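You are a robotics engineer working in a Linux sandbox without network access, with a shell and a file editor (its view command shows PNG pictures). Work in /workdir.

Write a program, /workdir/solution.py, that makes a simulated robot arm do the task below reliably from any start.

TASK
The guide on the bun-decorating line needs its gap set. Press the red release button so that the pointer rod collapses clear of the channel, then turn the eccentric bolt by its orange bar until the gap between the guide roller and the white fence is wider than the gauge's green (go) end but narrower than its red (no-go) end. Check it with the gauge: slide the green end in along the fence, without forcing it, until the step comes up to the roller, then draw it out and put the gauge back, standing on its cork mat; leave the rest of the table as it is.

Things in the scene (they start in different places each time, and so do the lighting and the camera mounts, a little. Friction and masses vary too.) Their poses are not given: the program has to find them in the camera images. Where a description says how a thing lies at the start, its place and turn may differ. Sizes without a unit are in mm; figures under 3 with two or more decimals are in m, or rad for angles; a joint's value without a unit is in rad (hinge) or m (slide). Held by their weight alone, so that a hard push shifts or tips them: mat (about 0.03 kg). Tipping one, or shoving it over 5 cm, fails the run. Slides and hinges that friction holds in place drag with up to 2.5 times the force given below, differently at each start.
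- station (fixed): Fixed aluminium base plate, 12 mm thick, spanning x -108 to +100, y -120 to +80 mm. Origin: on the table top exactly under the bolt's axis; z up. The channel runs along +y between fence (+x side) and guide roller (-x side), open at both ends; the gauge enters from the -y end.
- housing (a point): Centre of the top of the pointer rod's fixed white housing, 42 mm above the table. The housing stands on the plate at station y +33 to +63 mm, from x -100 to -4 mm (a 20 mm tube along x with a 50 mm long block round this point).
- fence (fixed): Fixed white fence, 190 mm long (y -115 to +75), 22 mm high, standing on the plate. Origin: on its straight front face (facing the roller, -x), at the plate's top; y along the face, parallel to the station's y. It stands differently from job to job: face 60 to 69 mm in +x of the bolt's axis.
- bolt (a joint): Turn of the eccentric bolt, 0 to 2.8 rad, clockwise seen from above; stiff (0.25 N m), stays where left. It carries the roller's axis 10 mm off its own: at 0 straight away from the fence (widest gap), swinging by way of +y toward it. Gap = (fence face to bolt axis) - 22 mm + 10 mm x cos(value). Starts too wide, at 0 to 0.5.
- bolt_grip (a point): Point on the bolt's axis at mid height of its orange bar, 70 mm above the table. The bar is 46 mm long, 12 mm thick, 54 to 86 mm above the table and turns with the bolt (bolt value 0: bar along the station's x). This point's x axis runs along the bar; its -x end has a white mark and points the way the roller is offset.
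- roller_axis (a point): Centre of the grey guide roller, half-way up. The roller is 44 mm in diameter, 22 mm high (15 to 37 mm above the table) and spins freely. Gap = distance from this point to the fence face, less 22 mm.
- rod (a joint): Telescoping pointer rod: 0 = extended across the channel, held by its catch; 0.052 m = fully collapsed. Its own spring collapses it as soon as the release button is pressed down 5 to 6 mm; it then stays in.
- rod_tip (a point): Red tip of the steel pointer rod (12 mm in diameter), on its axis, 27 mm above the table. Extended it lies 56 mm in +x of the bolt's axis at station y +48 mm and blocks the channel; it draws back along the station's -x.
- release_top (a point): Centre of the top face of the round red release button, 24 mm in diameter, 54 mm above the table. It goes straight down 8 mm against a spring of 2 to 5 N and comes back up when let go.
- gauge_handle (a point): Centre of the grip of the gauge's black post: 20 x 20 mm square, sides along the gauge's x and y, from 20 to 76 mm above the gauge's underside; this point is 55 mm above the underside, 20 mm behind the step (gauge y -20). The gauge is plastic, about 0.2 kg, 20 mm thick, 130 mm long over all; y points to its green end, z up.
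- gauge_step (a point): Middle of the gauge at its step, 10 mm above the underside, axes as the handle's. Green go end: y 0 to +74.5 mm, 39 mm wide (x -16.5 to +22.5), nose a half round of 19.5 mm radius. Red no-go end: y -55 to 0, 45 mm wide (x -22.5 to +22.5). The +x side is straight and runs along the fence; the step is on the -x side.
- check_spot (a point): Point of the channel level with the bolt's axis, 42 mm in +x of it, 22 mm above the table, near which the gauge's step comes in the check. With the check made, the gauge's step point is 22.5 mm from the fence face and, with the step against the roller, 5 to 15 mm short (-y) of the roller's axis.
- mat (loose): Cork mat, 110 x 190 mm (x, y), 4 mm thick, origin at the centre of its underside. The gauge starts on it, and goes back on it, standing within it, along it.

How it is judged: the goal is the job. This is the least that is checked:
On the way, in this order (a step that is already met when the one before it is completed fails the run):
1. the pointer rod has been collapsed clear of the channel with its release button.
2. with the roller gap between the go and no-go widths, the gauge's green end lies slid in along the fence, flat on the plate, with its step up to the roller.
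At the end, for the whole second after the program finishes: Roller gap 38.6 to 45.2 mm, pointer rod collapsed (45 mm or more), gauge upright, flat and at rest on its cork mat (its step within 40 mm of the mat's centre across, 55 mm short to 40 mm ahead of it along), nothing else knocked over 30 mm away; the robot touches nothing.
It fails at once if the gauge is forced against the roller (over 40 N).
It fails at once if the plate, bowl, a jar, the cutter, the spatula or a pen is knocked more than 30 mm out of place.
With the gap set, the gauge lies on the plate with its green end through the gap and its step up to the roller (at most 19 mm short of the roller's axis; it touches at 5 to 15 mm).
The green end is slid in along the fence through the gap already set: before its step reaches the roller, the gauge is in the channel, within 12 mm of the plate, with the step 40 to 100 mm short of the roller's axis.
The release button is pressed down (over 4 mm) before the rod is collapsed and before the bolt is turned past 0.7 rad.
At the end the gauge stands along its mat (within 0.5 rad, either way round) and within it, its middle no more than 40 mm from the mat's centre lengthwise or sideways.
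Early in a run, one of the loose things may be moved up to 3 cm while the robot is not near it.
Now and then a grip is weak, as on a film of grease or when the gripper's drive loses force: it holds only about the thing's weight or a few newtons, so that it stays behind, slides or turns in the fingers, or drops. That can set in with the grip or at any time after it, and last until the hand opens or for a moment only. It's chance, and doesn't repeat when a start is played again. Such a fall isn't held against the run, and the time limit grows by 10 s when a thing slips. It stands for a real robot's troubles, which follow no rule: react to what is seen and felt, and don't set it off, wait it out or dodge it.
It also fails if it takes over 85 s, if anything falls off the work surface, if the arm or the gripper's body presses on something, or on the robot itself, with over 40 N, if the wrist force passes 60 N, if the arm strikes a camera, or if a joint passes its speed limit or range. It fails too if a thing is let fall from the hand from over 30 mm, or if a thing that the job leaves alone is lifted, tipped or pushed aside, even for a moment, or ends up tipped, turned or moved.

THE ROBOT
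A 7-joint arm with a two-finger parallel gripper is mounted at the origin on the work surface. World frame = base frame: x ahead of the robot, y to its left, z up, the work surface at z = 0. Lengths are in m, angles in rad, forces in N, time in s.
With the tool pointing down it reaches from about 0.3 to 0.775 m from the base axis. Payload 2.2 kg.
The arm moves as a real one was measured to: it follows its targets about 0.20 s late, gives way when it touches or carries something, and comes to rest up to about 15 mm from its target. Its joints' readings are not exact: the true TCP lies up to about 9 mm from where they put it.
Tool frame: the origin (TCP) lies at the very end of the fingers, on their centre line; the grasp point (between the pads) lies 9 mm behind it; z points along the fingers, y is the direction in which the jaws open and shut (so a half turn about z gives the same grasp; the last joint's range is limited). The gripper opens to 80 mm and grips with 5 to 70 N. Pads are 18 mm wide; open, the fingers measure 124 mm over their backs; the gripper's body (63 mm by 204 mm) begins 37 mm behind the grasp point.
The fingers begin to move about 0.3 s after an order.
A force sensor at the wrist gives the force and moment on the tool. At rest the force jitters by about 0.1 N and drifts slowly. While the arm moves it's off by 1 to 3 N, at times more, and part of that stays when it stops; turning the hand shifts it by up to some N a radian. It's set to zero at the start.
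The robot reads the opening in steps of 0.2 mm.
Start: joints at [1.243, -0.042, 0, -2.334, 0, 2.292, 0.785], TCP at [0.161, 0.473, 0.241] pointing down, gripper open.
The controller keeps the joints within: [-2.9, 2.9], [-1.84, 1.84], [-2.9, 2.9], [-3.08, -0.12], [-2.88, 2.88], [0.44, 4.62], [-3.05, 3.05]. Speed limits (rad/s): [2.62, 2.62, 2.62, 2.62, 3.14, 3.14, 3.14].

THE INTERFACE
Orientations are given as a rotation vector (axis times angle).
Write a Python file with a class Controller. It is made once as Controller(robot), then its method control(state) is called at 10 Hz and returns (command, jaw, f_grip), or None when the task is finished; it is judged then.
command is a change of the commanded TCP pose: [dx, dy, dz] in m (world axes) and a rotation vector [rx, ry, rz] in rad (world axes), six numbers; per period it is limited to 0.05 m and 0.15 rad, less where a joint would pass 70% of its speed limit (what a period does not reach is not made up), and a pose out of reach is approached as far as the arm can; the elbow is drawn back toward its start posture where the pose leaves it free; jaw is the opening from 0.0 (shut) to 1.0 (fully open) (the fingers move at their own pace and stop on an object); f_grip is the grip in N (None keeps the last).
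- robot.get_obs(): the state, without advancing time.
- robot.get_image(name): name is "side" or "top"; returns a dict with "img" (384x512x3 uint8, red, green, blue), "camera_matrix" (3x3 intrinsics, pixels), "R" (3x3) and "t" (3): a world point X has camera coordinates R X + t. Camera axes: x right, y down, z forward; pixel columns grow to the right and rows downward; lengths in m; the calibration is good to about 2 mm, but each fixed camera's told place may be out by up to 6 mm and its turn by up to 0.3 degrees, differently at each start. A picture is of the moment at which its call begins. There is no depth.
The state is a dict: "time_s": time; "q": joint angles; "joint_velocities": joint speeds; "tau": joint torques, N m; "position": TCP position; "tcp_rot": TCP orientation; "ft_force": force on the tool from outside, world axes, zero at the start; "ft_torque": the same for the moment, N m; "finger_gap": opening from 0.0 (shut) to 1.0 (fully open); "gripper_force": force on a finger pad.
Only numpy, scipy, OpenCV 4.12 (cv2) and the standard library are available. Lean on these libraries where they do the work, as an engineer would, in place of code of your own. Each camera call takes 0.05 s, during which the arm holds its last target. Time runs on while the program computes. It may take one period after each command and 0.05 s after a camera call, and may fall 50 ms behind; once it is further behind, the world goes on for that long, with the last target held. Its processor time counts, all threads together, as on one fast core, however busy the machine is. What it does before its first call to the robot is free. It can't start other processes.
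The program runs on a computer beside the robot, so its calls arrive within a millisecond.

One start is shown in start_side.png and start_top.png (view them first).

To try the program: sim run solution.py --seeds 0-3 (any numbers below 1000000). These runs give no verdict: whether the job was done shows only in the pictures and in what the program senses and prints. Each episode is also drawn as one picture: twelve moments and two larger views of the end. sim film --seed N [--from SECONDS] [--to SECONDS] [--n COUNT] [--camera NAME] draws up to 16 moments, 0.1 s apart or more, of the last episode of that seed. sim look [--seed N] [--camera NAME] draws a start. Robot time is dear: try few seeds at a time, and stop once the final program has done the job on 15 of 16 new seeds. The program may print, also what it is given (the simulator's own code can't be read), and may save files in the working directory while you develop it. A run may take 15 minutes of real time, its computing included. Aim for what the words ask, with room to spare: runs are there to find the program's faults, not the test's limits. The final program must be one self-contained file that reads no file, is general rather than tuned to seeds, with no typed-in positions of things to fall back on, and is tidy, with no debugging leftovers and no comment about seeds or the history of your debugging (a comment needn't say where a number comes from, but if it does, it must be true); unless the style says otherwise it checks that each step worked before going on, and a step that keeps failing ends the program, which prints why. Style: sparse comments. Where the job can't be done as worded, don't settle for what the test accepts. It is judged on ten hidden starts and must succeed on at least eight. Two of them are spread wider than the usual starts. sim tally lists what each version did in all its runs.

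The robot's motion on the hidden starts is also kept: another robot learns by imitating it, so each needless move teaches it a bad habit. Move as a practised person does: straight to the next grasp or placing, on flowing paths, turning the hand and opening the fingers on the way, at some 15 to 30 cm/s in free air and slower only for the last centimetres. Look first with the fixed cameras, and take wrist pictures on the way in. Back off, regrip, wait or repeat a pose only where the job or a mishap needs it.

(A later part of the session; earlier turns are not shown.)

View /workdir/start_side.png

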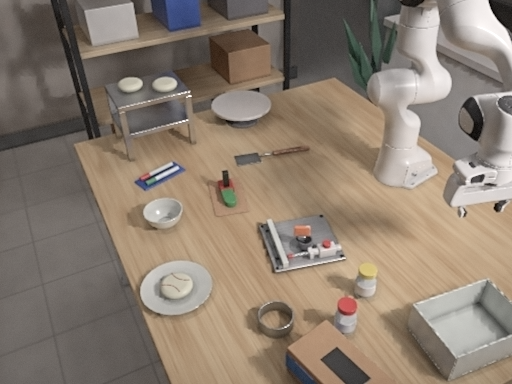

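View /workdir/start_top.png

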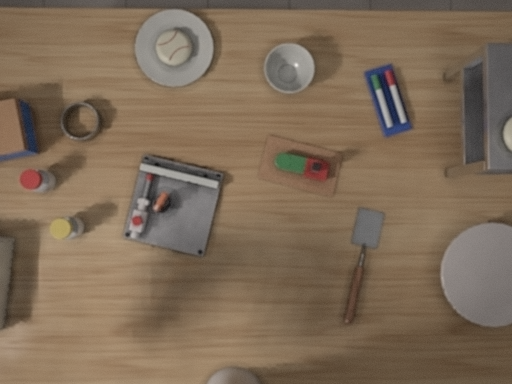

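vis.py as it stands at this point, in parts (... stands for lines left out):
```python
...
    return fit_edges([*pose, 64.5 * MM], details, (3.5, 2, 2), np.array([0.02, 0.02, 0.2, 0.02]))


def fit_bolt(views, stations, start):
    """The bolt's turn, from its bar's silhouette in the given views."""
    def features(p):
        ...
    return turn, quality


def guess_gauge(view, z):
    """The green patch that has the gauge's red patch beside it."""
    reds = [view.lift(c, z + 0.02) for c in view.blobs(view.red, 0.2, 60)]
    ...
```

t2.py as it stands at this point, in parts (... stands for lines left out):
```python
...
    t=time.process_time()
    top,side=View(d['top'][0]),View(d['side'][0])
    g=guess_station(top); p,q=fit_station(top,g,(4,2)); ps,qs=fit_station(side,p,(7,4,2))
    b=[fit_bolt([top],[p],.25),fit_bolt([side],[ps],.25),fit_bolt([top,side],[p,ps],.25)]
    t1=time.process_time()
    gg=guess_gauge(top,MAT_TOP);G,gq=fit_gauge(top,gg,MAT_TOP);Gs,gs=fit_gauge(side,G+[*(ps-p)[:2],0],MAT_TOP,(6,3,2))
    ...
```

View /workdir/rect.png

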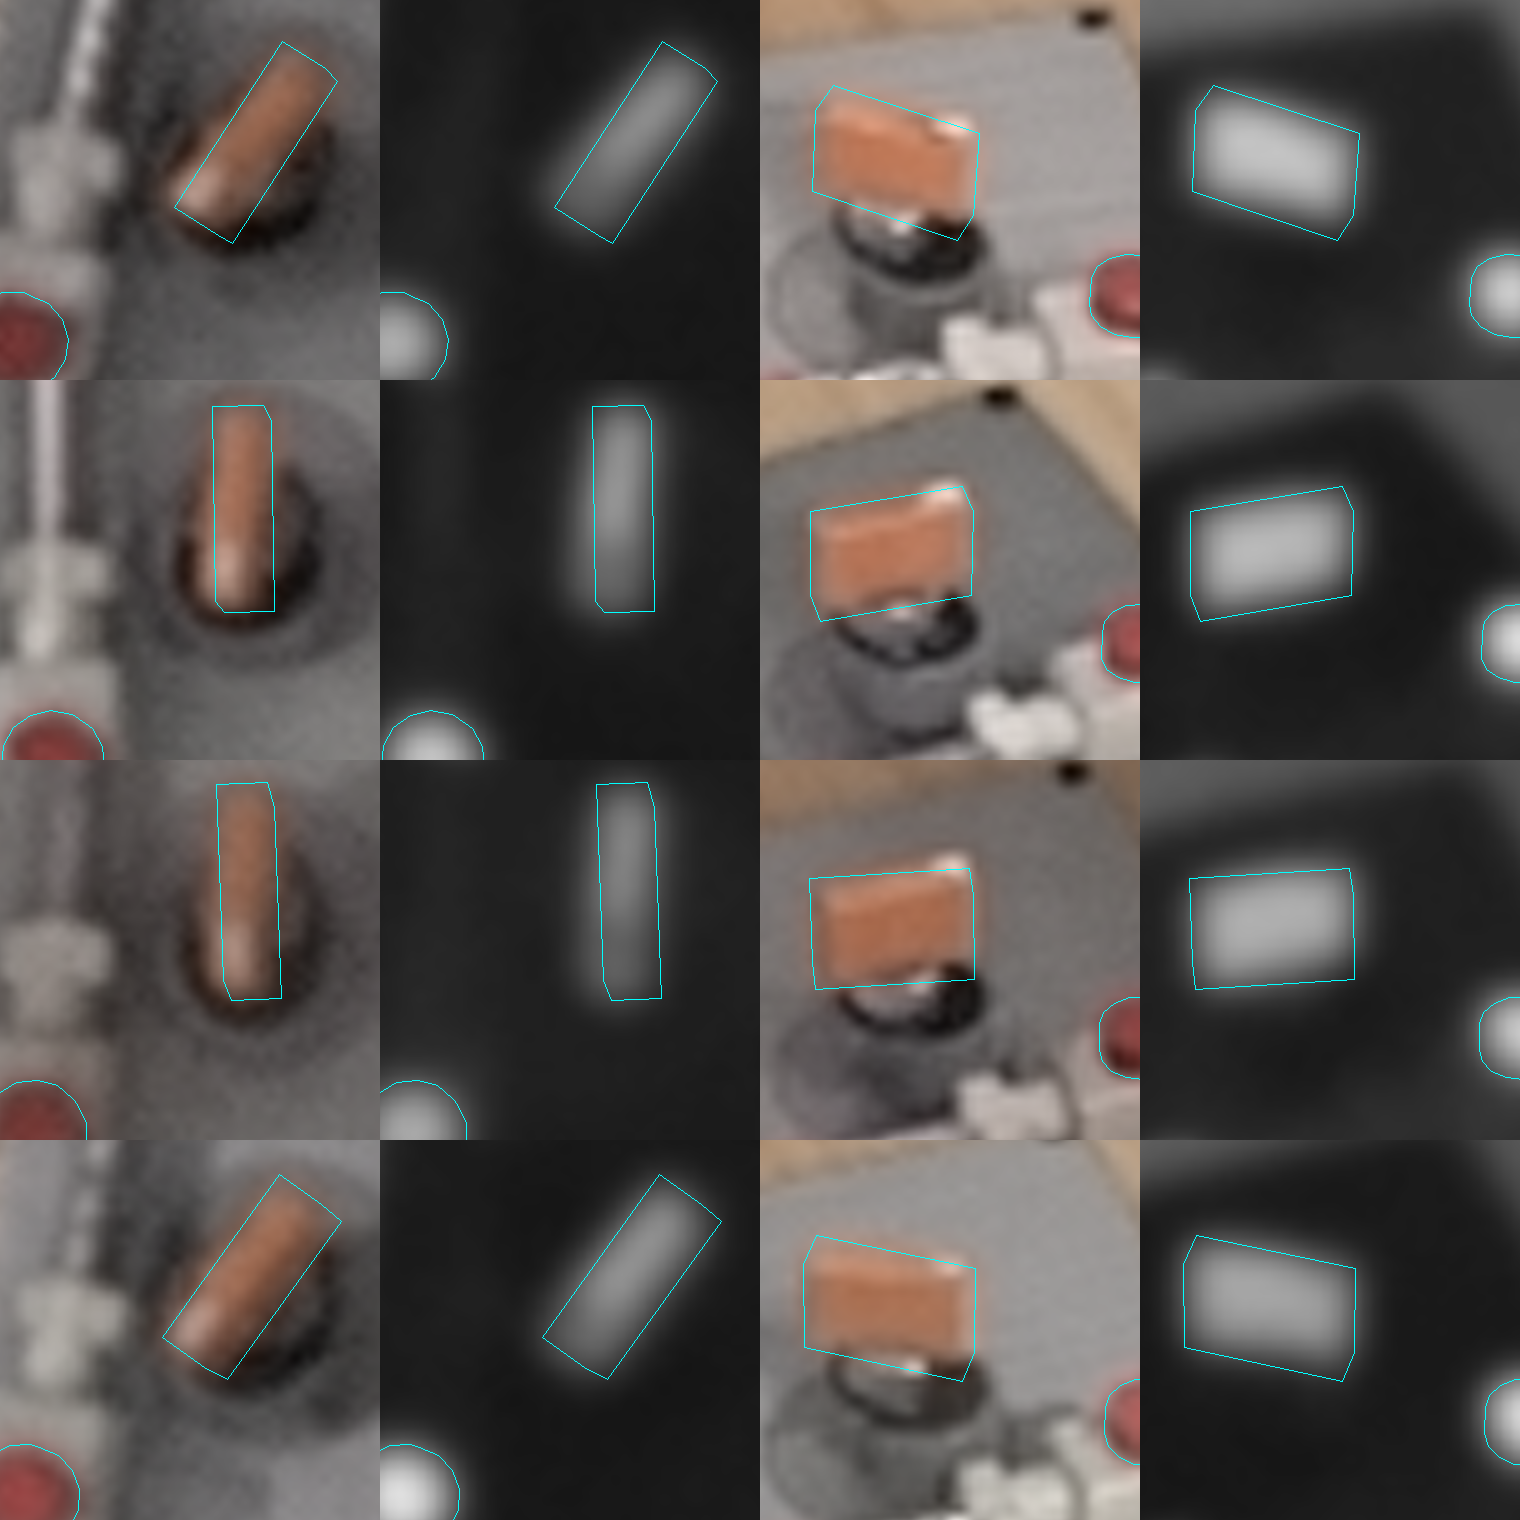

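```bash
cd /workdir; python3 - <<'E'
t=open('vis.py').read()
a=t.index("def fit_bolt");b=t.index("def guess_gauge")
t=t[:a]+'''def bolt_turn(top, station):
    """The bolt's turn, from the long axis of its orange bar; None if the bar is hidden."""
    span = np.arange(-32, 33)
    points = grid(span, span, 78)
    orange = top.sample(top.orange, top.project(on_plane(station, points)))
    orange -= np.median(orange)
    weight = np.clip(orange / orange.max() - 0.3, 0, 0.25)
    if orange.max() < 12:
        return None
    spread, axes = np.linalg.eigh(np.cov(points[:, :2].T, aweights=weight))
    if spread[1] < (9 * MM) ** 2 or spread[1] < 3 * spread[0]:
        return None
    return (0.3 - np.arctan2(axes[1, 1], axes[0, 1])) % np.pi - 0.3


'''+t[b:]
open('vis.py','w').write(t)
t=open('t2.py').read()
t=t.replace("b=[fit_bolt([top],[p],.25),fit_bolt([side],[ps],.25),fit_bolt([top,side],[p,ps],.25)]","b=[bolt_turn(top,p),bolt_turn(View(d['top'][1]),p)]")
open('t2.py','w').write(t)
E
python3 t2.py
cat vis.py > exp1.py; cat >> exp1.py <<'E'

import pickle
def hand(yaw): return Rotation.from_matrix(rot_z(yaw)@np.diag([1,-1,-1]))
class Controller:
    def __init__(s,robot):
        s.r=robot; s.log=[]; s.im=[]; s.g=s.run(); s.jaw=1; s.f=20
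    def control(s,st):
        s.s=st
        try: tgt=next(s.g)
        except StopIteration:
            pickle.dump((s.log,s.im,s.st),open('/workdir/exp1.pkl','wb')); return None
        d=tgt-s.cmd; s.cmd=tgt.copy(); s.log.append((st,tgt.copy(),s.jaw))
        return [*d[:3],0,0,d[3]],s.jaw,s.f
    def go(s,t,T,w=0):
        a=s.cmd.copy();n=int(T*10)
        for i in range(1,n+1):
            u=i/n; yield a+(np.array(t)-a)*(10*u**3-15*u**4+6*u**5)
        for i in range(int(w*10)): yield s.cmd
    def snap(s): s.im.append((len(s.log),s.r.get_image('top'),s.r.get_image('side')))
    def run(s):
        R=Rotation.from_rotvec(s.s['tcp_rot']).as_matrix(); s.cmd=np.array([*s.s['position'],np.arctan2(R[1,0],R[0,0])])
        top=View(s.r.get_image('top')); st,_=fit_station(top,guess_station(top),(4,2)); s.st=st; v=bolt_turn(top,st)
        b=on_plane(st,BUTTON); yaw=np.pi+st[2]-v; s.jaw=0
        yield from s.go([*b[:2],.10,yaw],2.5,1.5); s.snap()
        for d in ([.02,0,0,0],[-.02,0,0,0],[0,.02,0,0],[0,-.02,0,0]):
            yield from s.go(s.cmd+d,1.5,.7)
        for i in range(70):
            yield s.cmd+[0,0,-.0015,0]
            if s.s['ft_force'][2]>18: break
        yield from s.go(s.cmd,.5); s.snap()
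        yield from s.go([*b[:2],.11,yaw],1); s.jaw=.6
        yield from s.go([*st[:2],.11,yaw],1,.3)
        yield from s.go([*st[:2],.064,yaw],1,.5); s.snap(); s.jaw=0; s.f=50
        yield from s.go(s.cmd,1.5)
        n=rot_z(yaw)[:,1]
        yield from s.go(s.cmd+[*(n*.005),0],1,.5)
        yield from s.go(s.cmd-[*(n*.01),0],2,.5)
        yield from s.go(s.cmd+[*(n*.005),0],1,.5)
        yield from s.go(s.cmd+[0,0,0,-1.2],2.5,1); s.snap(); s.jaw=.6
        yield from s.go(s.cmd,1)
        yield from s.go(s.cmd+[0,0,.07,0],1)
        yield from s.go(s.cmd+[0,-.3,0,0],2,1); s.snap()
E
sim run exp1.py --seeds 0
cat > show.py <<'E'
import pickle,numpy as np,sys,cv2
from scipy.spatial.transform import Rotation as Ro
from plot import plot
L,im,st=pickle.load(open('exp1.pkl','rb'))
np.set_printoptions(precision=1,suppress=True,linewidth=200)
for i,(s,c,j) in enumerate(L):
    R=Ro.from_rotvec(s['tcp_rot']).as_matrix();y=np.arctan2(R[1,0],R[0,0])
    if i%2==0:print(i,round(s['time_s'],2),c[:3]*1e3,(s['position']-c[:3])*1e3,'yaw %.3f'%((y-c[3]+3.14159)%6.28318-3.14159),'tilt',R[:2,2]*1e3,'F',s['ft_force'],'%.2f'%s['ft_torque'][2],'%.1f %.0f'%(s['finger_gap']*80,s['gripper_force']))
cv2.imwrite('rect.png',np.vstack([np.hstack([cv2.resize(x[k]['img'][60:300,60:400,::-1],None,fx=1.5,fy=1.5) for x in im[:3]]) for k in(1,2)]+[np.hstack([cv2.resize(x[k]['img'][60:300,60:400,::-1],None,fx=1.5,fy=1.5) for x in im[2:]]) for k in(1,2)]))
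E
python3 show.py
```

View /workdir/rect.png

```text
0 [ 0.5181  0.174  -0.2451  0.067 ] 0.88 [-5.7  3.5 14.  -0.6] 0.91 [0.4 0.4] [0.07 0.02 0.03]
      [-1.8 -1.8 10.1] [ 0.485 -0.116  2.587] 0.99 [-7.2 -0.4 17.1] 0.97 [-0.01   0.006 -0.24 ] 0.137
1 [0.572  0.1261 0.2235 0.0629] 0.93 [ 4.  -6.9  8.6  0.2] 0.89 [0.06 0.06] [0.07 0.02 0.03]
      [-0.3  0.6 -5.2] [ 0.379 -0.35  -3.044] 0.94 [  0.7 -14.7 -40.7] 0.86 [0.013 0.006 0.09 ] 0.121
2 [ 0.505   0.1049 -0.2033  0.0655] 0.91 [ 8.4 11.7 10.5 -1. ] 0.94 [0.47 0.47] [0.06 0.02 0.03]
      [ -0.9   2.6 -14.3] [ 0.479 -0.227 -0.163] 0.99 [  5.5   9.7 -31.8] 0.84 [-0.002 -0.008  0.03 ] 0.074
3 [0.5346 0.0451 0.0392 0.0616] 0.95 [-2.1  3.6 10.8 -0.6] 0.84 [0.12 0.12] [0.06 0.02 0.03]
      [-0.8  3.3  3.9] [ 0.49  -0.271  0.143] 0.97 [ -7.5  -3.9 -41.4] 0.89 [-0.003 -0.008  0.15 ] 0.16
4 [ 0.5146  0.1774 -0.2146  0.065 ] 0.94 [ 7.   5.1 17.9 -0.2] 0.92 [0.44 0.44] [0.06 0.02 0.03]
      [-0.6  2.2 -7.9] [ 0.455 -0.12  -0.057] 0.99 [  4.4  -1.2 -35.4] 0.74 [-0.002 -0.006 -0.03 ] 0.148
5 [ 0.4203  0.2479 -0.1147  0.0614] 0.82 [ 2.7  3.5 19.6 -0.8] 0.95 [0.14 0.14] [0.06 0.02 0.03]
      [-0.8  2.6 -2.1] [ 0.453 -0.198 -0.056] 0.98 [  2.8  -0.9 -29.6] 0.92 [-0.003 -0.002  0.09 ] 0.091
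6 [ 0.6293  0.0214 -0.0604  0.0683] 0.95 [ 3.7  9.   8.1 -1.4] 0.92 [0.01 0.01] [0.06 0.02 0.03]
      [-0.2  2.3  1.2] [ 0.433 -0.193  0.299] 0.95 [ -1.2   4.4 -55.6] 0.86 [-0.017  0.     0.09 ] 0.159
7 [ 0.5221  0.1491 -0.1339  0.0625] 0.93 [ 5.1  4.7 11.3 -0.2] 0.89 [0.46 0.46] [0.06 0.02 0.03]
      [ -1.3   3.2 -18.8] [ 0.513 -0.244 -0.107] 0.99 [  0.7  -1.8 -20.4] 0.89 [-0.006 -0.012  0.03 ] 0.124
8 [0.5067 0.1721 0.141  0.0672] 0.95 [-5.9 -4.7 11.7  0.7] 0.78 [0.06 0.06] [0.06 0.02 0.03]
      [  0.1   4.3 -14.3] [ 0.436 -0.303 -0.171] 0.94 [-10.1 -13.2 -19.1] 0.84 [-0.01 -0.02 -0.  ] 0.147
9 [0.5002 0.0836 0.1344 0.0669] 0.81 [ 1.5 10.3 21.2 -1.5] 0.92 [0.14 0.14] [0.06 0.02 0.03]
      [ -1.3   3.2 -10. ] [ 0.504 -0.294 -0.174] 0.97 [  0.2   9.4 -15.1] 0.83 [-0.015  0.004  0.09 ] 0.049
10 [ 0.55    0.2046 -0.1792  0.0644] 0.92 [-0.4 10.5 12.6 -0.3] 0.91 [0.06 0.06] [0.06 0.02 0.03]
      [-1.   2.1 -5.8] [ 0.544 -0.143 -0.045] 0.98 [ -2.9   6.3 -28. ] 0.68 [ 0.004 -0.022  0.03 ] 0.088
11 [ 0.4724  0.1648 -0.2334  0.0612] 0.88 [12.9 -1.  11.8  0.3] 0.93 [0.33 0.32] [0.06 0.02 0.03]
      [-0.9  3.2  1.7] [ 0.418 -0.321  0.094] 0.97 [ 10.3  -6.4 -32.2] 0.89 [ 0.007 -0.014  0.09 ] 0.16
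seed 0: ran (39.75 s)
  peaks (forces smoothed over 0.04 s; joint_speed as a share of its limit): {'wrist_N': 22.03, 'joint_speed': 0.5}
seed 0 drawn, picture: /workdir/pics/film_15_0.png
1 run
0 0.0 [161.  472.8 240.7] [-0.2  0.1  0.1] yaw -0.001 tilt [-0.3 -0.9] F [0. 0. 0.] -0.01 79.9 0
2 0.25 [165.3 469.6 238.8] [-4.5  3.4  2. ] yaw -0.018 tilt [-0.3 -0.9] F [-0.1 -0.1 -0. ] 0.00 79.9 0
4 0.45 [178.9 459.2 232.7] [-17.6  12.9   7.4] yaw -0.071 tilt [-0.9 -2.5] F [-0.3  0.2  0.3] -0.01 73.8 0
6 0.65 [203.9 440.2 221.4] [-34.5  24.9  14.4] yaw -0.138 tilt [ -4.4 -10.3] F [-0.9  1.   0.3] -0.00 54.5 0
8 0.85 [239.3 413.2 205.5] [-48.4  37.1  21.2] yaw -0.204 tilt [ -7.1 -12.3] F [-0.4 -0.2  0.2] -0.02 34.7 0
10 1.05 [282.3 380.4 186.1] [-59.   45.7  27.3] yaw -0.258 tilt [ -9.3 -10.4] F [-0.6  0.5  0.2] 0.00 14.8 0
12 1.25 [328.9 344.9 165.1] [-64.8  49.4  31.4] yaw -0.289 tilt [-9.4 -7.4] F [-0.8  0.3  0.1] -0.00 0.6 0
14 1.45 [374.2 310.3 144.7] [-64.6  47.5  32.5] yaw -0.290 tilt [-4.7 -8. ] F [-0.5 -0.8 -0.2] 0.00 0.5 0
16 1.65 [413.9 280.1 126.8] [-60.3  39.2  29.8] yaw -0.262 tilt [  0.4 -10.7] F [-0.   0.6  0.6] 0.01 0.5 0
18 1.85 [444.3 256.9 113.1] [-52.7  27.8  24.6] yaw -0.214 tilt [-0.8 -9.7] F [ 0.2 -0.3 -0.6] 0.01 0.5 0
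20 2.05 [463.5 242.2 104.5] [-37.8  15.   18.5] yaw -0.153 tilt [ -0.4 -11.8] F [ 0.7 -0.4 -0. ] -0.00 0.5 0
22 2.25 [472.  235.7 100.6] [-21.9   3.2  10.7] yaw -0.088 tilt [ -1.3 -15.3] F [-0.  -0.4  0.2] 0.02 0.5 0
24 2.45 [473.5 234.7 100. ] [-10.1  -4.1   4. ] yaw -0.037 tilt [ -3.2 -17.1] F [-0.4  0.  -0.4] -0.01 0.5 0
26 2.65 [473.5 234.7 100. ] [-5.7 -5.1  1.1] yaw -0.017 tilt [ -5.1 -15.3] F [-0.2 -0.2 -0.3] -0.02 0.5 0
28 2.85 [473.5 234.7 100. ] [-5.6 -3.3  0.9] yaw -0.014 tilt [ -6.3 -11.7] F [-0.7 -0.3 -0.1] -0.01 0.5 0
30 3.05 [473.5 234.7 100. ] [-5.8 -2.6  0.8] yaw -0.014 tilt [-7.8 -8.7] F [-0.4 -0.2 -0.1] -0.01 0.5 0
32 3.25 [473.5 234.7 100. ] [-5.8 -2.4  0.7] yaw -0.015 tilt [-9.3 -6. ] F [-0.3 -0.3 -0. ] -0.00 0.5 0
34 3.45 [473.5 234.7 100. ] [-5.9 -2.1  0.5] yaw -0.016 tilt [-10.6  -3.4] F [-0.6 -0.2 -0.1] 0.01 0.5 0
36 3.65 [473.5 234.7 100. ] [-6.  -1.8  0.4] yaw -0.016 tilt [-11.7  -1. ] F [-0.7 -0.1 -0.1] 0.01 0.5 0
38 3.85 [473.5 234.7 100. ] [-6.  -1.7  0.3] yaw -0.016 tilt [-12.4   0.5] F [-0.7 -0.1 -0.1] -0.01 0.5 0
40 4.05 [473.5 234.7 100. ] [-6.  -1.8  0.2] yaw -0.013 tilt [-12.6   0.8] F [-0.7 -0.1 -0.2] 0.01 0.5 0
42 4.35 [474.6 234.7 100. ] [-6.9 -1.9  0.2] yaw -0.011 tilt [-12.8   1.1] F [-0.6 -0.2 -0.1] 0.00 0.5 0
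44 4.55 [477.7 234.7 100. ] [-9.5 -1.9  0.4] yaw -0.009 tilt [-12.3   1.6] F [-0.5  0.1 -0.1] 0.01 0.5 0
46 4.75 [482.2 234.7 100. ] [-12.1  -2.1   1.2] yaw -0.009 tilt [-9.9  2.8] F [-0.8 -0.4  0.2] -0.00 0.5 0
48 4.95 [487.1 234.7 100. ] [-13.1  -2.1   1.6] yaw -0.010 tilt [-6.3  4.2] F [-0.6  0.  -0.2] 0.00 0.5 0
50 5.15 [491.  234.7 100. ] [-11.9  -1.9   1.4] yaw -0.012 tilt [-2.5  5.4] F [-1.2 -0.3 -0.4] -0.00 0.5 0
52 5.35 [493.1 234.7 100. ] [-9.1 -1.8  1. ] yaw -0.013 tilt [1.1 6.5] F [-0.5  0.1  0.3] -0.00 0.5 0
54 5.55 [493.5 234.7 100. ] [-6.1 -1.5  0.6] yaw -0.014 tilt [3.3 7.2] F [-0.5 -0.1  0.3] 0.01 0.5 0
56 5.75 [493.5 234.7 100. ] [-4.6 -1.3  0.2] yaw -0.013 tilt [4.  7.6] F [-0.5 -0.3 -0.1] 0.00 0.5 0
58 5.95 [493.5 234.7 100. ] [-4.4 -1.2  0.1] yaw -0.011 tilt [3.9 7.8] F [-0.4 -0.2 -0.2] -0.00 0.5 0
60 6.15 [493.5 234.7 100. ] [-4.4 -1.2  0.1] yaw -0.010 tilt [3.9 8. ] F [-0.5 -0.1 -0.2] -0.00 0.5 0
62 6.35 [493.4 234.7 100. ] [-4.3 -1.2  0.1] yaw -0.009 tilt [3.7 8.1] F [-0.5  0.   0. ] 0.01 0.5 0
64 6.55 [492.3 234.7 100. ] [-3.2 -1.2  0. ] yaw -0.008 tilt [3.6 8.2] F [-0.6 -0.1 -0.1] 0.01 0.5 0
66 6.75 [489.3 234.7 100. ] [-0.2 -1.1  0. ] yaw -0.007 tilt [3.4 8.3] F [-0.4  0.1  0.1] 0.00 0.5 0
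68 6.95 [484.7 234.7 100. ] [ 4.  -0.4  0. ] yaw -0.004 tilt [3.3 8.6] F [-0.8 -0.   0.2] 0.00 0.5 0
70 7.15 [479.8 234.7 100. ] [ 7.9  1.  -0.2] yaw -0.001 tilt [2.5 8.8] F [-0.5  0.1  0.3] 0.00 0.5 0
72 7.35 [475.9 234.7 100. ] [ 8.4  1.5 -2.2] yaw 0.003 tilt [-2.9  6.9] F [-0.3 -0.1  0.3] -0.01 0.5 0
74 7.55 [473.8 234.7 100. ] [ 6.7  1.5 -4.6] yaw 0.005 tilt [-9.2  4.3] F [-0.3  0.1  0. ] -0.01 0.5 0
76 7.75 [473.5 234.7 100. ] [ 4.6  1.6 -6. ] yaw 0.006 tilt [-12.9   2.4] F [-0.6  0.1 -0.1] -0.01 0.5 0
78 7.95 [473.5 234.7 100. ] [ 3.5  1.7 -6. ] yaw 0.006 tilt [-13.7   1.9] F [-0.4  0.   0. ] 0.01 0.5 0
80 8.15 [473.5 234.7 100. ] [ 3.3  1.7 -5.7] yaw 0.006 tilt [-13.4   1.9] F [-0.4  0.1  0.1] 0.01 0.5 0
82 8.35 [473.5 234.7 100. ] [ 3.3  1.6 -5.7] yaw 0.006 tilt [-13.4   1.9] F [-0.5 -0.2  0.3] 0.00 0.5 0
84 8.55 [473.5 234.7 100. ] [ 3.2  1.5 -5.7] yaw 0.006 tilt [-13.5   1.9] F [-0.5 -0.1  0. ] 0.00 0.5 0
86 8.75 [473.5 235.8 100. ] [ 3.2  0.4 -5.8] yaw 0.006 tilt [-13.5   1.9] F [-0.5 -0.1 -0.1] 0.01 0.5 0
88 8.95 [473.5 238.9 100. ] [ 3.  -2.2 -5.7] yaw 0.006 tilt [-13.6   1.9] F [-0.8 -0.2  0.1] -0.01 0.5 0
90 9.15 [473.5 243.4 100. ] [ 2.2 -5.1 -5.8] yaw 0.006 tilt [-13.8   2.2] F [-0.4 -0.3  0.1] 0.00 0.5 0
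92 9.35 [473.5 248.3 100. ] [ 0.8 -7.3 -5.8] yaw 0.006 tilt [-14.2   2.8] F [-0.2 -0.2 -0.1] -0.01 0.5 0
94 9.55 [473.5 252.2 100. ] [-0.9 -7.9 -5.8] yaw 0.005 tilt [-14.8   3.6] F [-0.5 -0.2 -0.1] 0.00 0.5 0
96 9.75 [473.5 254.3 100. ] [-1.7 -6.8 -5.3] yaw 0.005 tilt [-14.    4.9] F [-0.7 -0.5 -0. ] -0.00 0.5 0
98 9.95 [473.5 254.7 100. ] [-1.7 -4.7 -4.5] yaw 0.004 tilt [-12.1   6.2] F [-0.6 -0.2  0.2] -0.01 0.5 0
100 10.15 [473.5 254.7 100. ] [-1.7 -3.6 -4.2] yaw 0.004 tilt [-11.3   6.6] F [-0.5 -0.1  0. ] -0.00 0.5 0
102 10.35 [473.5 254.7 100. ] [-1.7 -3.6 -4.2] yaw 0.004 tilt [-11.3   6.6] F [-0.5 -0.2  0.1] 0.01 0.5 0
104 10.55 [473.5 254.7 100. ] [-1.7 -3.6 -4.2] yaw 0.004 tilt [-11.3   6.6] F [-0.5 -0.1  0.1] -0.00 0.5 0
106 10.75 [473.5 254.6 100. ] [-1.7 -3.6 -4.2] yaw 0.004 tilt [-11.3   6.5] F [-0.7 -0.1  0.1] 0.00 0.5 0
108 10.95 [473.5 253.5 100. ] [-1.7 -2.5 -4.2] yaw 0.004 tilt [-11.3   6.5] F [-0.6 -0.2  0.1] 0.01 0.5 0
110 11.15 [473.5 250.5 100. ] [-1.7  0.6 -4.2] yaw 0.004 tilt [-11.3   6.5] F [-0.5 -0.1 -0.1] -0.00 0.5 0
112 11.35 [473.5 245.9 100. ] [-1.7  5.1 -4.2] yaw 0.004 tilt [-11.2   6.5] F [-0.5 -0.1  0.1] 0.01 0.5 0
114 11.55 [473.5 241.  100. ] [-1.3  9.3 -4.2] yaw 0.003 tilt [-11.2   6.6] F [-0.5  0.2  0. ] 0.00 0.5 0
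116 11.75 [473.5 237.1 100. ] [ 0.5  9.7 -4.2] yaw -0.004 tilt [-11.1   6.3] F [-0.4 -0.6  0.1] 0.01 0.5 0
118 11.95 [473.5 235.  100. ] [ 1.7  7.7 -4.7] yaw -0.011 tilt [-11.9   4.9] F [-0.  -0.3 -0.2] -0.00 0.5 0
120 12.15 [473.5 234.7 100. ] [ 1.8  5.5 -5.5] yaw -0.015 tilt [-13.6   3.6] F [-0.3 -0.2 -0. ] -0.02 0.5 0
122 12.35 [473.5 234.7 100. ] [ 1.8  4.6 -5.7] yaw -0.016 tilt [-14.2   3.1] F [-0.6  0.  -0. ] -0.01 0.5 0
124 12.55 [473.5 234.7 100. ] [ 1.8  4.6 -5.8] yaw -0.016 tilt [-14.2   3. ] F [-0.6  0.1  0.2] -0.01 0.5 0
126 12.75 [473.5 234.7 100. ] [ 1.8  4.6 -5.8] yaw -0.016 tilt [-14.2   2.9] F [-0.7  0.1  0.2] 0.01 0.5 0
128 12.95 [473.5 234.7  98.5] [ 1.8  4.6 -4.2] yaw -0.015 tilt [-14.1   2.8] F [-0.7  0.1  0. ] -0.01 0.5 0
130 13.15 [473.5 234.7  95.5] [ 1.7  4.4 -1.4] yaw -0.015 tilt [-14.5   2.5] F [-0.3 -0.   0.1] 0.01 0.5 0
132 13.35 [473.5 234.7  92.5] [0.7 3.8 0.8] yaw -0.015 tilt [-15.9   1.7] F [-0.6 -0.2  0.2] -0.00 0.5 0
134 13.55 [473.5 234.7  89.5] [-0.3  3.2  2.7] yaw -0.016 tilt [-15.6   1.7] F [-0.8  0.1  0.1] -0.01 0.5 0
136 13.75 [473.5 234.7  86.5] [-1.1  2.7  4.8] yaw -0.015 tilt [-14.6   2. ] F [-0.6 -0.1  0. ] -0.01 0.5 0
138 13.95 [473.5 234.7  83.5] [-1.7  2.4  6.1] yaw -0.015 tilt [-13.9   2.2] F [-1.1  0.   0.3] -0.00 0.5 0
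140 14.15 [473.5 234.7  80.5] [-2.   2.2  6.2] yaw -0.015 tilt [-13.8   2. ] F [-0.7  0.3  0.1] 0.01 0.5 0
142 14.35 [473.5 234.7  77.5] [-2.1  2.   6. ] yaw -0.016 tilt [-13.7   1.7] F [-0.5 -0.2  0.1] -0.01 0.5 0
144 14.55 [473.5 234.7  74.5] [-2.2  1.9  6. ] yaw -0.015 tilt [-13.6   1.6] F [-0.6 -0.2  0.1] 0.00 0.5 0
146 14.75 [473.5 234.7  71.5] [-2.4  1.7  6. ] yaw -0.015 tilt [-13.5   1.4] F [-0.7 -0.2  0.1] -0.02 0.5 0
148 14.95 [473.5 234.7  68.5] [-2.6  1.6  6. ] yaw -0.016 tilt [-13.4   1.3] F [-0.6 -0.2 -0.1] -0.01 0.5 0
150 15.15 [473.5 234.7  65.5] [-2.8  1.4  6. ] yaw -0.016 tilt [-13.3   1. ] F [-1.1 -0.   0.1] -0.00 0.5 0
152 15.35 [473.5 234.7  62.5] [-3.1  1.2  6. ] yaw -0.016 tilt [-13.2   0.9] F [-0.5 -0.4 -0. ] -0.00 0.5 0
154 15.55 [473.5 234.7  59.5] [-3.3  1.   6.1] yaw -0.016 tilt [-13.1   0.7] F [-0.7 -0.5 -0.2] 0.02 0.5 0
156 15.75 [473.5 234.7  56.5] [-3.6  0.8  6.1] yaw -0.016 tilt [-12.9   0.6] F [-0.1 -0.2 -0. ] -0.00 0.5 0
158 15.95 [473.5 234.7  53.5] [-3.9  0.6  6.1] yaw -0.016 tilt [-12.9   0.4] F [-0.5  0.2  0. ] 0.01 0.5 0
160 16.15 [473.5 234.7  50.5] [-4.   0.6  7.2] yaw -0.015 tilt [-12.3   0.5] F [-1.7 -0.3  2.5] -0.01 0.5 1
162 16.35 [473.5 234.7  47.5] [-4.   0.5  9.6] yaw -0.016 tilt [-12.1   0.6] F [-2.  -0.3  3. ] -0.02 0.5 1
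164 16.55 [473.5 234.7  44.5] [-3.9  0.5 10.6] yaw -0.016 tilt [-10.9   1. ] F [-2.1  0.5  3.5] 0.02 0.5 2
166 16.75 [473.5 234.7  41.5] [-3.9  0.5 11.7] yaw -0.016 tilt [-9.7  1.5] F [-2.5  0.6  4.3] 0.01 0.5 2
168 16.95 [473.5 234.7  38.5] [-3.9  0.5 12.3] yaw -0.015 tilt [-8.1  2.1] F [-1.8  0.2  4.2] 0.01 0.5 2
170 17.15 [473.5 234.7  35.5] [-3.9  0.6 14.4] yaw -0.015 tilt [-7.2  2.5] F [-4.7 -1.3  9.2] 0.01 0.5 4
172 17.35 [473.5 234.7  32.5] [-3.9  0.6 17.4] yaw -0.015 tilt [-7.2  2.5] F [-4.5 -1.   9.5] 0.03 0.5 5
174 17.55 [473.5 234.7  29.5] [-3.9  0.5 20.3] yaw -0.015 tilt [-7.3  2.4] F [-4.9 -1.1 11.3] 0.02 0.5 6
176 17.75 [473.5 234.7  26.5] [-3.9  0.6 23.2] yaw -0.015 tilt [-7.2  2.5] F [-6.  -1.6 13.5] 0.02 0.5 7
178 17.95 [473.5 234.7  23.5] [-3.9  0.6 26.2] yaw -0.015 tilt [-7.1  2.5] F [-7.  -1.9 15.6] -0.01 0.5 8
180 18.15 [473.5 234.7  20.5] [-3.8  0.6 29.1] yaw -0.015 tilt [-6.9  2.6] F [-7.7 -2.4 17.9] 0.01 0.5 9
182 18.35 [473.5 234.7  20.5] [-3.9  0.6 29.1] yaw -0.015 tilt [-6.1  3. ] F [-8.6 -2.9 20.1] 0.01 0.5 10
184 18.55 [473.5 234.7  20.5] [-3.9  0.6 29. ] yaw -0.015 tilt [-6.1  3. ] F [-8.6 -2.9 20.4] 0.01 0.5 10
186 18.75 [473.5 234.7  21.3] [-3.9  0.6 28.3] yaw -0.015 tilt [-6.1  2.9] F [-8.6 -2.9 20.3] 0.02 0.5 10
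188 19.05 [473.5 234.7  35.1] [-3.9  0.6 14.4] yaw -0.015 tilt [-6.  3.] F [-8.5 -3.  20.4] 0.02 0.5 10
190 19.25 [473.5 234.7  65.2] [ -3.8   0.6 -15.5] yaw -0.015 tilt [-5.6  3.1] F [-8.1 -2.7 13.5] -0.00 0.5 7
192 19.45 [473.5 234.7  95.4] [ -3.1   1.  -43.1] yaw -0.015 tilt [-3.9  4. ] F [-3.6 -1.3  2.7] -0.01 0.5 2
194 19.65 [473.5 234.7 109.2] [  0.3   2.8 -36.9] yaw -0.015 tilt [1.7 7.6] F [-0.5  0.4 -0. ] 0.00 0.5 0
196 19.85 [473.8 234.1 110. ] [  2.5   4.8 -12.6] yaw -0.014 tilt [ 6.2 11.2] F [-0.9 -0.4  0.2] -0.01 0.5 0
198 20.05 [480.7 224.8 110. ] [-3.8 14.3 -3.5] yaw -0.015 tilt [ 7.5 12.3] F [-0.7  0.1  0.3] 0.01 0.5 0
200 20.25 [495.8 204.3 110. ] [-17.1  30.4  -3.6] yaw -0.018 tilt [ 6.4 11.5] F [-1.   0.5 -0.1] 0.00 6.6 0
202 20.45 [510.8 183.9 110. ] [-23.7  33.1  -3.4] yaw -0.019 tilt [7.9 9.4] F [-1.2  0.6 -0.3] -0.01 25.9 0
204 20.65 [517.7 174.5 110. ] [-16.8  17.3  -0.9] yaw -0.020 tilt [11.2  6.4] F [-0.2 -0.7 -0.1] -0.01 45.2 0
206 20.85 [518.1 174.  110. ] [-6.5  1.6  0.7] yaw -0.019 tilt [13.   5.1] F [-0.2 -0.9  0.5] 0.00 47.9 0
208 21.05 [518.1 174.  110. ] [-3.8 -1.  -0.1] yaw -0.018 tilt [12.4  4.6] F [-0.7  0.2  0.1] -0.00 48.0 0
210 21.25 [518.1 174.  107.3] [-3.6 -1.   2.1] yaw -0.018 tilt [11.9  4.4] F [-0.5 -0.1  0.1] -0.00 48.0 0
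212 21.45 [518.1 174.   95.4] [-3.9 -1.1 13.4] yaw -0.018 tilt [10.8  4. ] F [-0.5  0.2  0.3] -0.01 48.0 0
214 21.65 [518.1 174.   78.6] [-5.8 -1.8 24.4] yaw -0.018 tilt [1.  0.3] F [-0.6  0.5  0.4] -0.00 48.0 0
216 21.85 [518.1 174.   66.7] [-7.4 -2.5 22.7] yaw -0.018 tilt [-7.4 -3.7] F [ 0.2 -0.2  0.8] 0.01 48.0 0
218 22.05 [518.1 174.   64. ] [-7.9 -2.6  9.4] yaw -0.017 tilt [-10.   -5.9] F [-0.8 -0.1  0. ] 0.02 48.0 0
220 22.25 [518.1 174.   64. ] [-7.3 -2.3  0.9] yaw -0.016 tilt [-11.4  -6.9] F [-0.9 -0.1 -0.3] -0.02 48.0 0
222 22.45 [518.1 174.   64. ] [-6.3 -1.7  0.4] yaw -0.016 tilt [-10.2  -6.4] F [-0.5  0.1  0.1] -0.01 48.0 0
224 22.65 [518.1 174.   64. ] [-5.8 -1.5  0.8] yaw -0.016 tilt [-9.3 -5.7] F [-0.5 -0.2  0.1] -0.01 48.0 0
226 22.95 [518.1 174.   64. ] [-5.8 -1.5  0.8] yaw -0.017 tilt [-9.5 -5.3] F [-0.5  0.   0.1] -0.01 48.0 0
228 23.15 [518.1 174.   64. ] [-5.8 -1.4  0.8] yaw -0.017 tilt [-9.6 -5. ] F [-0.5 -0.  -0. ] -0.01 41.9 0
230 23.35 [518.1 174.   64. ] [-5.8 -1.4  0.8] yaw -0.017 tilt [-9.7 -4.7] F [-0.5 -0.   0.1] -0.02 22.5 0
232 23.55 [518.1 174.   64. ] [-4.3  0.5  0.9] yaw -0.015 tilt [-4.6 -1.2] F [-6.  -0.3  6. ] -0.49 11.9 50
234 23.75 [518.1 174.   64. ] [-4.3  0.5  0.9] yaw -0.015 tilt [-4.5 -1.1] F [-6.2 -0.5  5.1] -0.48 11.9 50
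236 23.95 [518.1 174.   64. ] [-4.3  0.5  0.9] yaw -0.015 tilt [-4.6 -1.1] F [-5.9 -0.5  5.2] -0.48 11.9 50
238 24.15 [518.1 174.   64. ] [-4.3  0.5  0.9] yaw -0.015 tilt [-4.6 -0.9] F [-6.  -0.6  5.5] -0.48 11.9 50
240 24.35 [517.9 173.8  64. ] [-4.2  0.7  0.9] yaw -0.015 tilt [-4.7 -0.7] F [-5.9 -0.5  5.3] -0.48 11.9 50
242 24.55 [517.1 172.8  64. ] [-3.4  1.8  0.9] yaw -0.015 tilt [-4.8 -0.5] F [-5.9 -0.6  5.3] -0.46 11.9 50
244 24.75 [516.  171.3  64. ] [-2.3  3.2  0.9] yaw -0.016 tilt [-4.9 -0.2] F [-6.2 -0.2  5.6] -0.49 11.9 50
246 24.95 [515.2 170.3  64. ] [-1.5  4.2  0.9] yaw -0.016 tilt [-5.   0.2] F [-5.7  0.3  5.9] -0.47 11.9 50
248 25.15 [515.1 170.   64. ] [-1.4  4.4  0.9] yaw -0.016 tilt [-5.3  0.5] F [-5.3  0.8  5.6] -0.46 11.9 50
250 25.35 [515.1 170.   64. ] [-1.4  4.4  0.9] yaw -0.016 tilt [-5.4  0.8] F [-5.4  0.9  5.7] -0.46 11.9 50
252 25.55 [515.1 170.   64. ] [-1.4  4.4  0.8] yaw -0.016 tilt [-5.4  0.9] F [-5.3  0.7  5.7] -0.46 11.9 50
254 25.75 [515.1 170.   64. ] [-1.4  4.4  0.9] yaw -0.016 tilt [-5.4  1.1] F [-5.3  0.8  5.7] -0.46 11.9 50
256 25.95 [515.2 170.2  64. ] [-1.5  4.2  0.9] yaw -0.016 tilt [-5.5  1.2] F [-5.2  1.   5.8] -0.47 11.9 50
258 26.15 [515.7 170.9  64. ] [-2.   3.6  0.9] yaw -0.016 tilt [-5.5  1.3] F [-5.3  0.7  5.7] -0.46 11.9 50
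260 26.35 [516.5 171.9  64. ] [-2.8  2.5  0.9] yaw -0.016 tilt [-5.5  1.3] F [-5.1  0.6  5.7] -0.46 11.9 50
262 26.55 [517.5 173.3  64. ] [-3.8  1.2  0.9] yaw -0.016 tilt [-5.5  1.3] F [-5.   0.1  5.5] -0.47 11.9 50
264 26.75 [518.6 174.8  64. ] [-5.  -0.3  0.9] yaw -0.016 tilt [-5.6  1.3] F [-4.9 -0.1  5.7] -0.46 11.9 50
266 26.95 [519.7 176.1  64. ] [-6.  -1.6  0.9] yaw -0.016 tilt [-5.6  1.4] F [-4.9 -0.6  5.6] -0.46 11.9 50
268 27.15 [520.5 177.2  64. ] [-6.8 -2.6  0.9] yaw -0.016 tilt [-5.5  1.4] F [-4.8 -0.9  5.7] -0.45 11.9 50
270 27.35 [520.9 177.8  64. ] [-7.2 -3.3  0.9] yaw -0.016 tilt [-5.5  1.4] F [-4.9 -1.4  5.3] -0.45 11.9 50
272 27.55 [521.1 178.   64. ] [-7.4 -3.4  0.9] yaw -0.016 tilt [-5.5  1.4] F [-5.3 -1.5  5.3] -0.46 11.9 50
274 27.75 [521.1 178.   64. ] [-7.4 -3.4  0.9] yaw -0.016 tilt [-5.5  1.4] F [-5.3 -1.6  5.3] -0.46 11.9 50
276 27.95 [521.1 178.   64. ] [-7.4 -3.4  0.9] yaw -0.016 tilt [-5.4  1.4] F [-5.1 -1.7  5.4] -0.46 11.9 50
278 28.15 [521.1 178.   64. ] [-7.4 -3.4  0.9] yaw -0.016 tilt [-5.4  1.4] F [-5.1 -1.6  5.1] -0.45 11.9 50
280 28.35 [520.9 177.8  64. ] [-7.2 -3.2  0.9] yaw -0.016 tilt [-5.4  1.4] F [-5.3 -1.7  5.2] -0.47 11.9 50
282 28.55 [520.1 176.7  64. ] [-6.4 -2.2  0.9] yaw -0.016 tilt [-5.5  1.4] F [-5.1 -1.5  5.2] -0.45 11.9 50
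284 28.75 [519.  175.3  64. ] [-5.3 -0.7  0.9] yaw -0.016 tilt [-5.5  1.4] F [-5.4 -1.5  5.1] -0.46 11.9 50
286 28.95 [518.2 174.3  64. ] [-4.5  0.3  0.9] yaw -0.016 tilt [-5.5  1.4] F [-5.3 -0.9  5.2] -0.44 11.9 50
288 29.15 [518.1 174.   64. ] [-4.4  0.5  0.9] yaw -0.016 tilt [-5.5  1.4] F [-5.5 -0.7  5.3] -0.43 11.9 50
290 29.35 [518.1 174.   64. ] [-4.3  0.5  0.9] yaw -0.016 tilt [-5.4  1.4] F [-5.5 -0.5  5.6] -0.46 11.9 50
292 29.55 [518.1 174.   64. ] [-4.3  0.5  0.9] yaw -0.016 tilt [-5.5  1.4] F [-5.6 -0.6  5.2] -0.44 11.9 50
294 29.75 [518.1 174.   64. ] [-4.3  0.5  0.9] yaw -0.016 tilt [-5.5  1.4] F [-5.4 -0.5  5.3] -0.45 11.9 50
296 29.95 [518.1 174.   64. ] [-4.3  0.5  0.9] yaw 0.001 tilt [-5.4  1.4] F [-5.6 -0.6  5.2] -0.45 11.9 50
298 30.15 [518.1 174.   64. ] [-4.3  0.5  0.9] yaw 0.050 tilt [-5.5  1.4] F [-5.7 -0.6  5.5] -0.39 11.9 49
300 30.35 [518.1 174.   64. ] [-4.4  0.5  0.9] yaw 0.126 tilt [-5.5  1.4] F [-4.  -1.3  4.4] 0.21 11.8 49
302 30.55 [518.1 174.   64. ] [-4.2  0.5  0.9] yaw 0.210 tilt [-5.2  1.4] F [ 0.1  1.3 -1.2] 0.52 11.8 50
304 30.75 [518.1 174.   64. ] [-3.8  1.   0.9] yaw 0.268 tilt [-3.5  0.5] F [-0.2  2.5 -1.2] 0.52 11.8 50
306 30.95 [518.1 174.   64. ] [-3.1  1.5  1. ] yaw 0.298 tilt [-2.   1.3] F [ 0.8  2.1 -0.8] 0.53 11.8 50
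308 31.15 [518.1 174.   64. ] [-2.3  2.   1. ] yaw 0.301 tilt [-0.2  2.2] F [ 1.6  2.5 -1.8] 0.54 11.8 50
310 31.35 [518.1 174.   64. ] [-1.4  2.4  1.1] yaw 0.278 tilt [1.9 2.8] F [ 2.2  2.5 -1.9] 0.54 11.8 50
312 31.55 [518.1 174.   64. ] [-0.4  2.5  1.1] yaw 0.233 tilt [3.8 3. ] F [ 2.6  2.5 -1.9] 0.52 11.8 50
314 31.75 [518.1 174.   64. ] [0.3 2.6 1.1] yaw 0.174 tilt [5.4 3. ] F [ 2.8  3.  -2. ] 0.52 11.8 50
316 31.95 [518.1 174.   64. ] [0.9 2.6 1.1] yaw 0.113 tilt [6.6 2.9] F [ 2.8  2.7 -2.6] 0.50 11.8 50
318 32.15 [518.1 174.   64. ] [1.2 2.5 1.1] yaw 0.065 tilt [7.3 2.9] F [ 3.4  2.  -2.1] 0.52 11.8 50
320 32.35 [518.1 174.   64. ] [1.3 2.6 1.2] yaw 0.043 tilt [7.9 3. ] F [ 3.3  1.6 -2.4] 0.54 11.8 50
322 32.55 [518.1 174.   64. ] [1.4 2.5 1.1] yaw 0.036 tilt [8. 3.] F [ 3.   2.3 -2.1] 0.51 11.8 50
324 32.75 [518.1 174.   64. ] [1.4 2.5 1.1] yaw 0.033 tilt [7.6 4. ] F [1.8 1.4 0.9] 0.49 11.8 50
326 32.95 [518.1 174.   64. ] [1.4 2.5 1. ] yaw 0.029 tilt [6.7 6.7] F [-0.   0.9  3.4] 0.51 11.8 50
328 33.15 [518.1 174.   64. ] [1.4 2.5 1. ] yaw 0.028 tilt [6.2 7.3] F [-0.1  0.9  3.7] 0.50 11.8 50
330 33.45 [518.1 174.   64. ] [1.4 2.5 1. ] yaw 0.028 tilt [5.7 7.4] F [-0.2  1.1  3.6] 0.49 11.8 50
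332 33.65 [518.1 174.   64. ] [1.4 2.5 1. ] yaw 0.028 tilt [5.6 7.3] F [-0.1  1.   3.6] 0.50 11.8 50
334 33.85 [518.1 174.   64. ] [1.4 0.8 0.3] yaw 0.011 tilt [4.2 6.3] F [ 0.1 -0.2  0.3] -0.01 27.3 0
336 34.05 [518.1 174.   64. ] [1.6 0.  0.2] yaw 0.007 tilt [3.9 6.2] F [-0.1  0.   0.2] 0.00 45.8 0
338 34.25 [518.1 174.   64. ] [1.5 0.3 0. ] yaw 0.007 tilt [3.4 6.1] F [-0.2 -0.   0.2] 0.01 47.9 0
340 34.45 [518.1 174.   68.1] [ 1.4  0.3 -4.1] yaw 0.006 tilt [3.1 6.1] F [-0.1 -0.   0.1] -0.00 48.0 0
342 34.65 [518.1 174.   86.2] [  1.4   0.2 -22.4] yaw 0.006 tilt [2.9 5.6] F [0.  0.1 0.4] 0.00 48.0 0
344 34.85 [518.1 174.  111.8] [  2.3   0.4 -43.4] yaw 0.007 tilt [5.3 4.9] F [-0.   0.7 -0.7] -0.00 48.0 0
346 35.05 [518.1 174.  129.9] [  3.9   1.3 -40.5] yaw 0.007 tilt [5.7 6.3] F [ 0.1 -0.1 -0.5] 0.00 48.0 0
348 35.25 [518.1 174.  134. ] [  5.1   2.  -18.4] yaw 0.007 tilt [7.7 9.7] F [-0.3 -0.3  1.2] -0.02 48.0 0
350 35.45 [518.1 171.5 134. ] [ 5.3  4.7 -4.9] yaw 0.007 tilt [ 9.  11.7] F [-0.3  0.1  0.6] -0.01 48.0 0
352 35.65 [518.1 156.6 134. ] [ 4.9 18.4 -4.3] yaw 0.006 tilt [ 7.3 10.9] F [-0.   0.4 -0. ] -0.02 48.0 0
354 35.85 [518.1 125.1 134. ] [ 5.1 42.  -6. ] yaw -0.005 tilt [3.7 7.5] F [-0.3  1.2 -0. ] 0.02 48.0 0
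356 36.05 [518.1  78.8 134. ] [ 5.6 65.6 -7.5] yaw -0.017 tilt [-3.2  4.3] F [0.  1.3 0.4] 0.00 48.0 0
358 36.25 [518.1  24.  134. ] [ 6.5 78.  -7.2] yaw -0.020 tilt [-9.4 -0.1] F [-0.4  0.7 -0.3] -0.02 48.0 0
360 36.45 [518.1 -30.7 134. ] [ 6.3 77.4 -6.1] yaw -0.020 tilt [-14.2  -4.7] F [-0.3 -0.3 -0.3] -0.00 48.0 0
362 36.65 [518.1 -77.1 134. ] [ 4.8 65.9 -5.1] yaw -0.018 tilt [-15.8  -8.7] F [-0.2 -0.5 -0.6] 0.01 48.0 0
364 36.85 [ 518.1 -108.6  134. ] [ 1.3 46.  -4.6] yaw -0.016 tilt [-16.2 -11.9] F [-0.6 -0.6  0.5] -0.01 48.0 0
366 37.05 [ 518.1 -123.4  134. ] [-3.8 23.7 -3.9] yaw -0.014 tilt [-15.6 -12.8] F [ 0.1 -1.3  0.1] 0.00 48.0 0
368 37.25 [ 518.1 -126.   134. ] [-5.4  5.9 -1.9] yaw -0.012 tilt [-10.5 -12.8] F [-0.1 -0.6  0.3] 0.00 48.0 0
370 37.45 [ 518.1 -126.   134. ] [-5.5 -0.7 -0.8] yaw -0.011 tilt [ -7.9 -13.1] F [ 0.  -0.1 -0. ] -0.01 48.0 0
372 37.65 [ 518.1 -126.   134. ] [-5.2  0.5 -0.9] yaw -0.010 tilt [ -7.5 -11. ] F [-0.2  0.   0.3] 0.01 48.0 0
374 37.85 [ 518.1 -126.   134. ] [-5.   1.4 -1.1] yaw -0.009 tilt [-7.2 -8.6] F [-0.2  0.   0.3] 0.01 48.0 0
376 38.05 [ 518.1 -126.   134. ] [-4.9  1.4 -1.2] yaw -0.010 tilt [-6.7 -6.3] F [-0.2 -0.   0.1] 0.01 48.0 0
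378 38.25 [ 518.1 -126.   134. ] [-4.8  1.6 -1.3] yaw -0.010 tilt [-6.3 -4.1] F [-0.1 -0.1  0.1] 0.00 48.0 0
```

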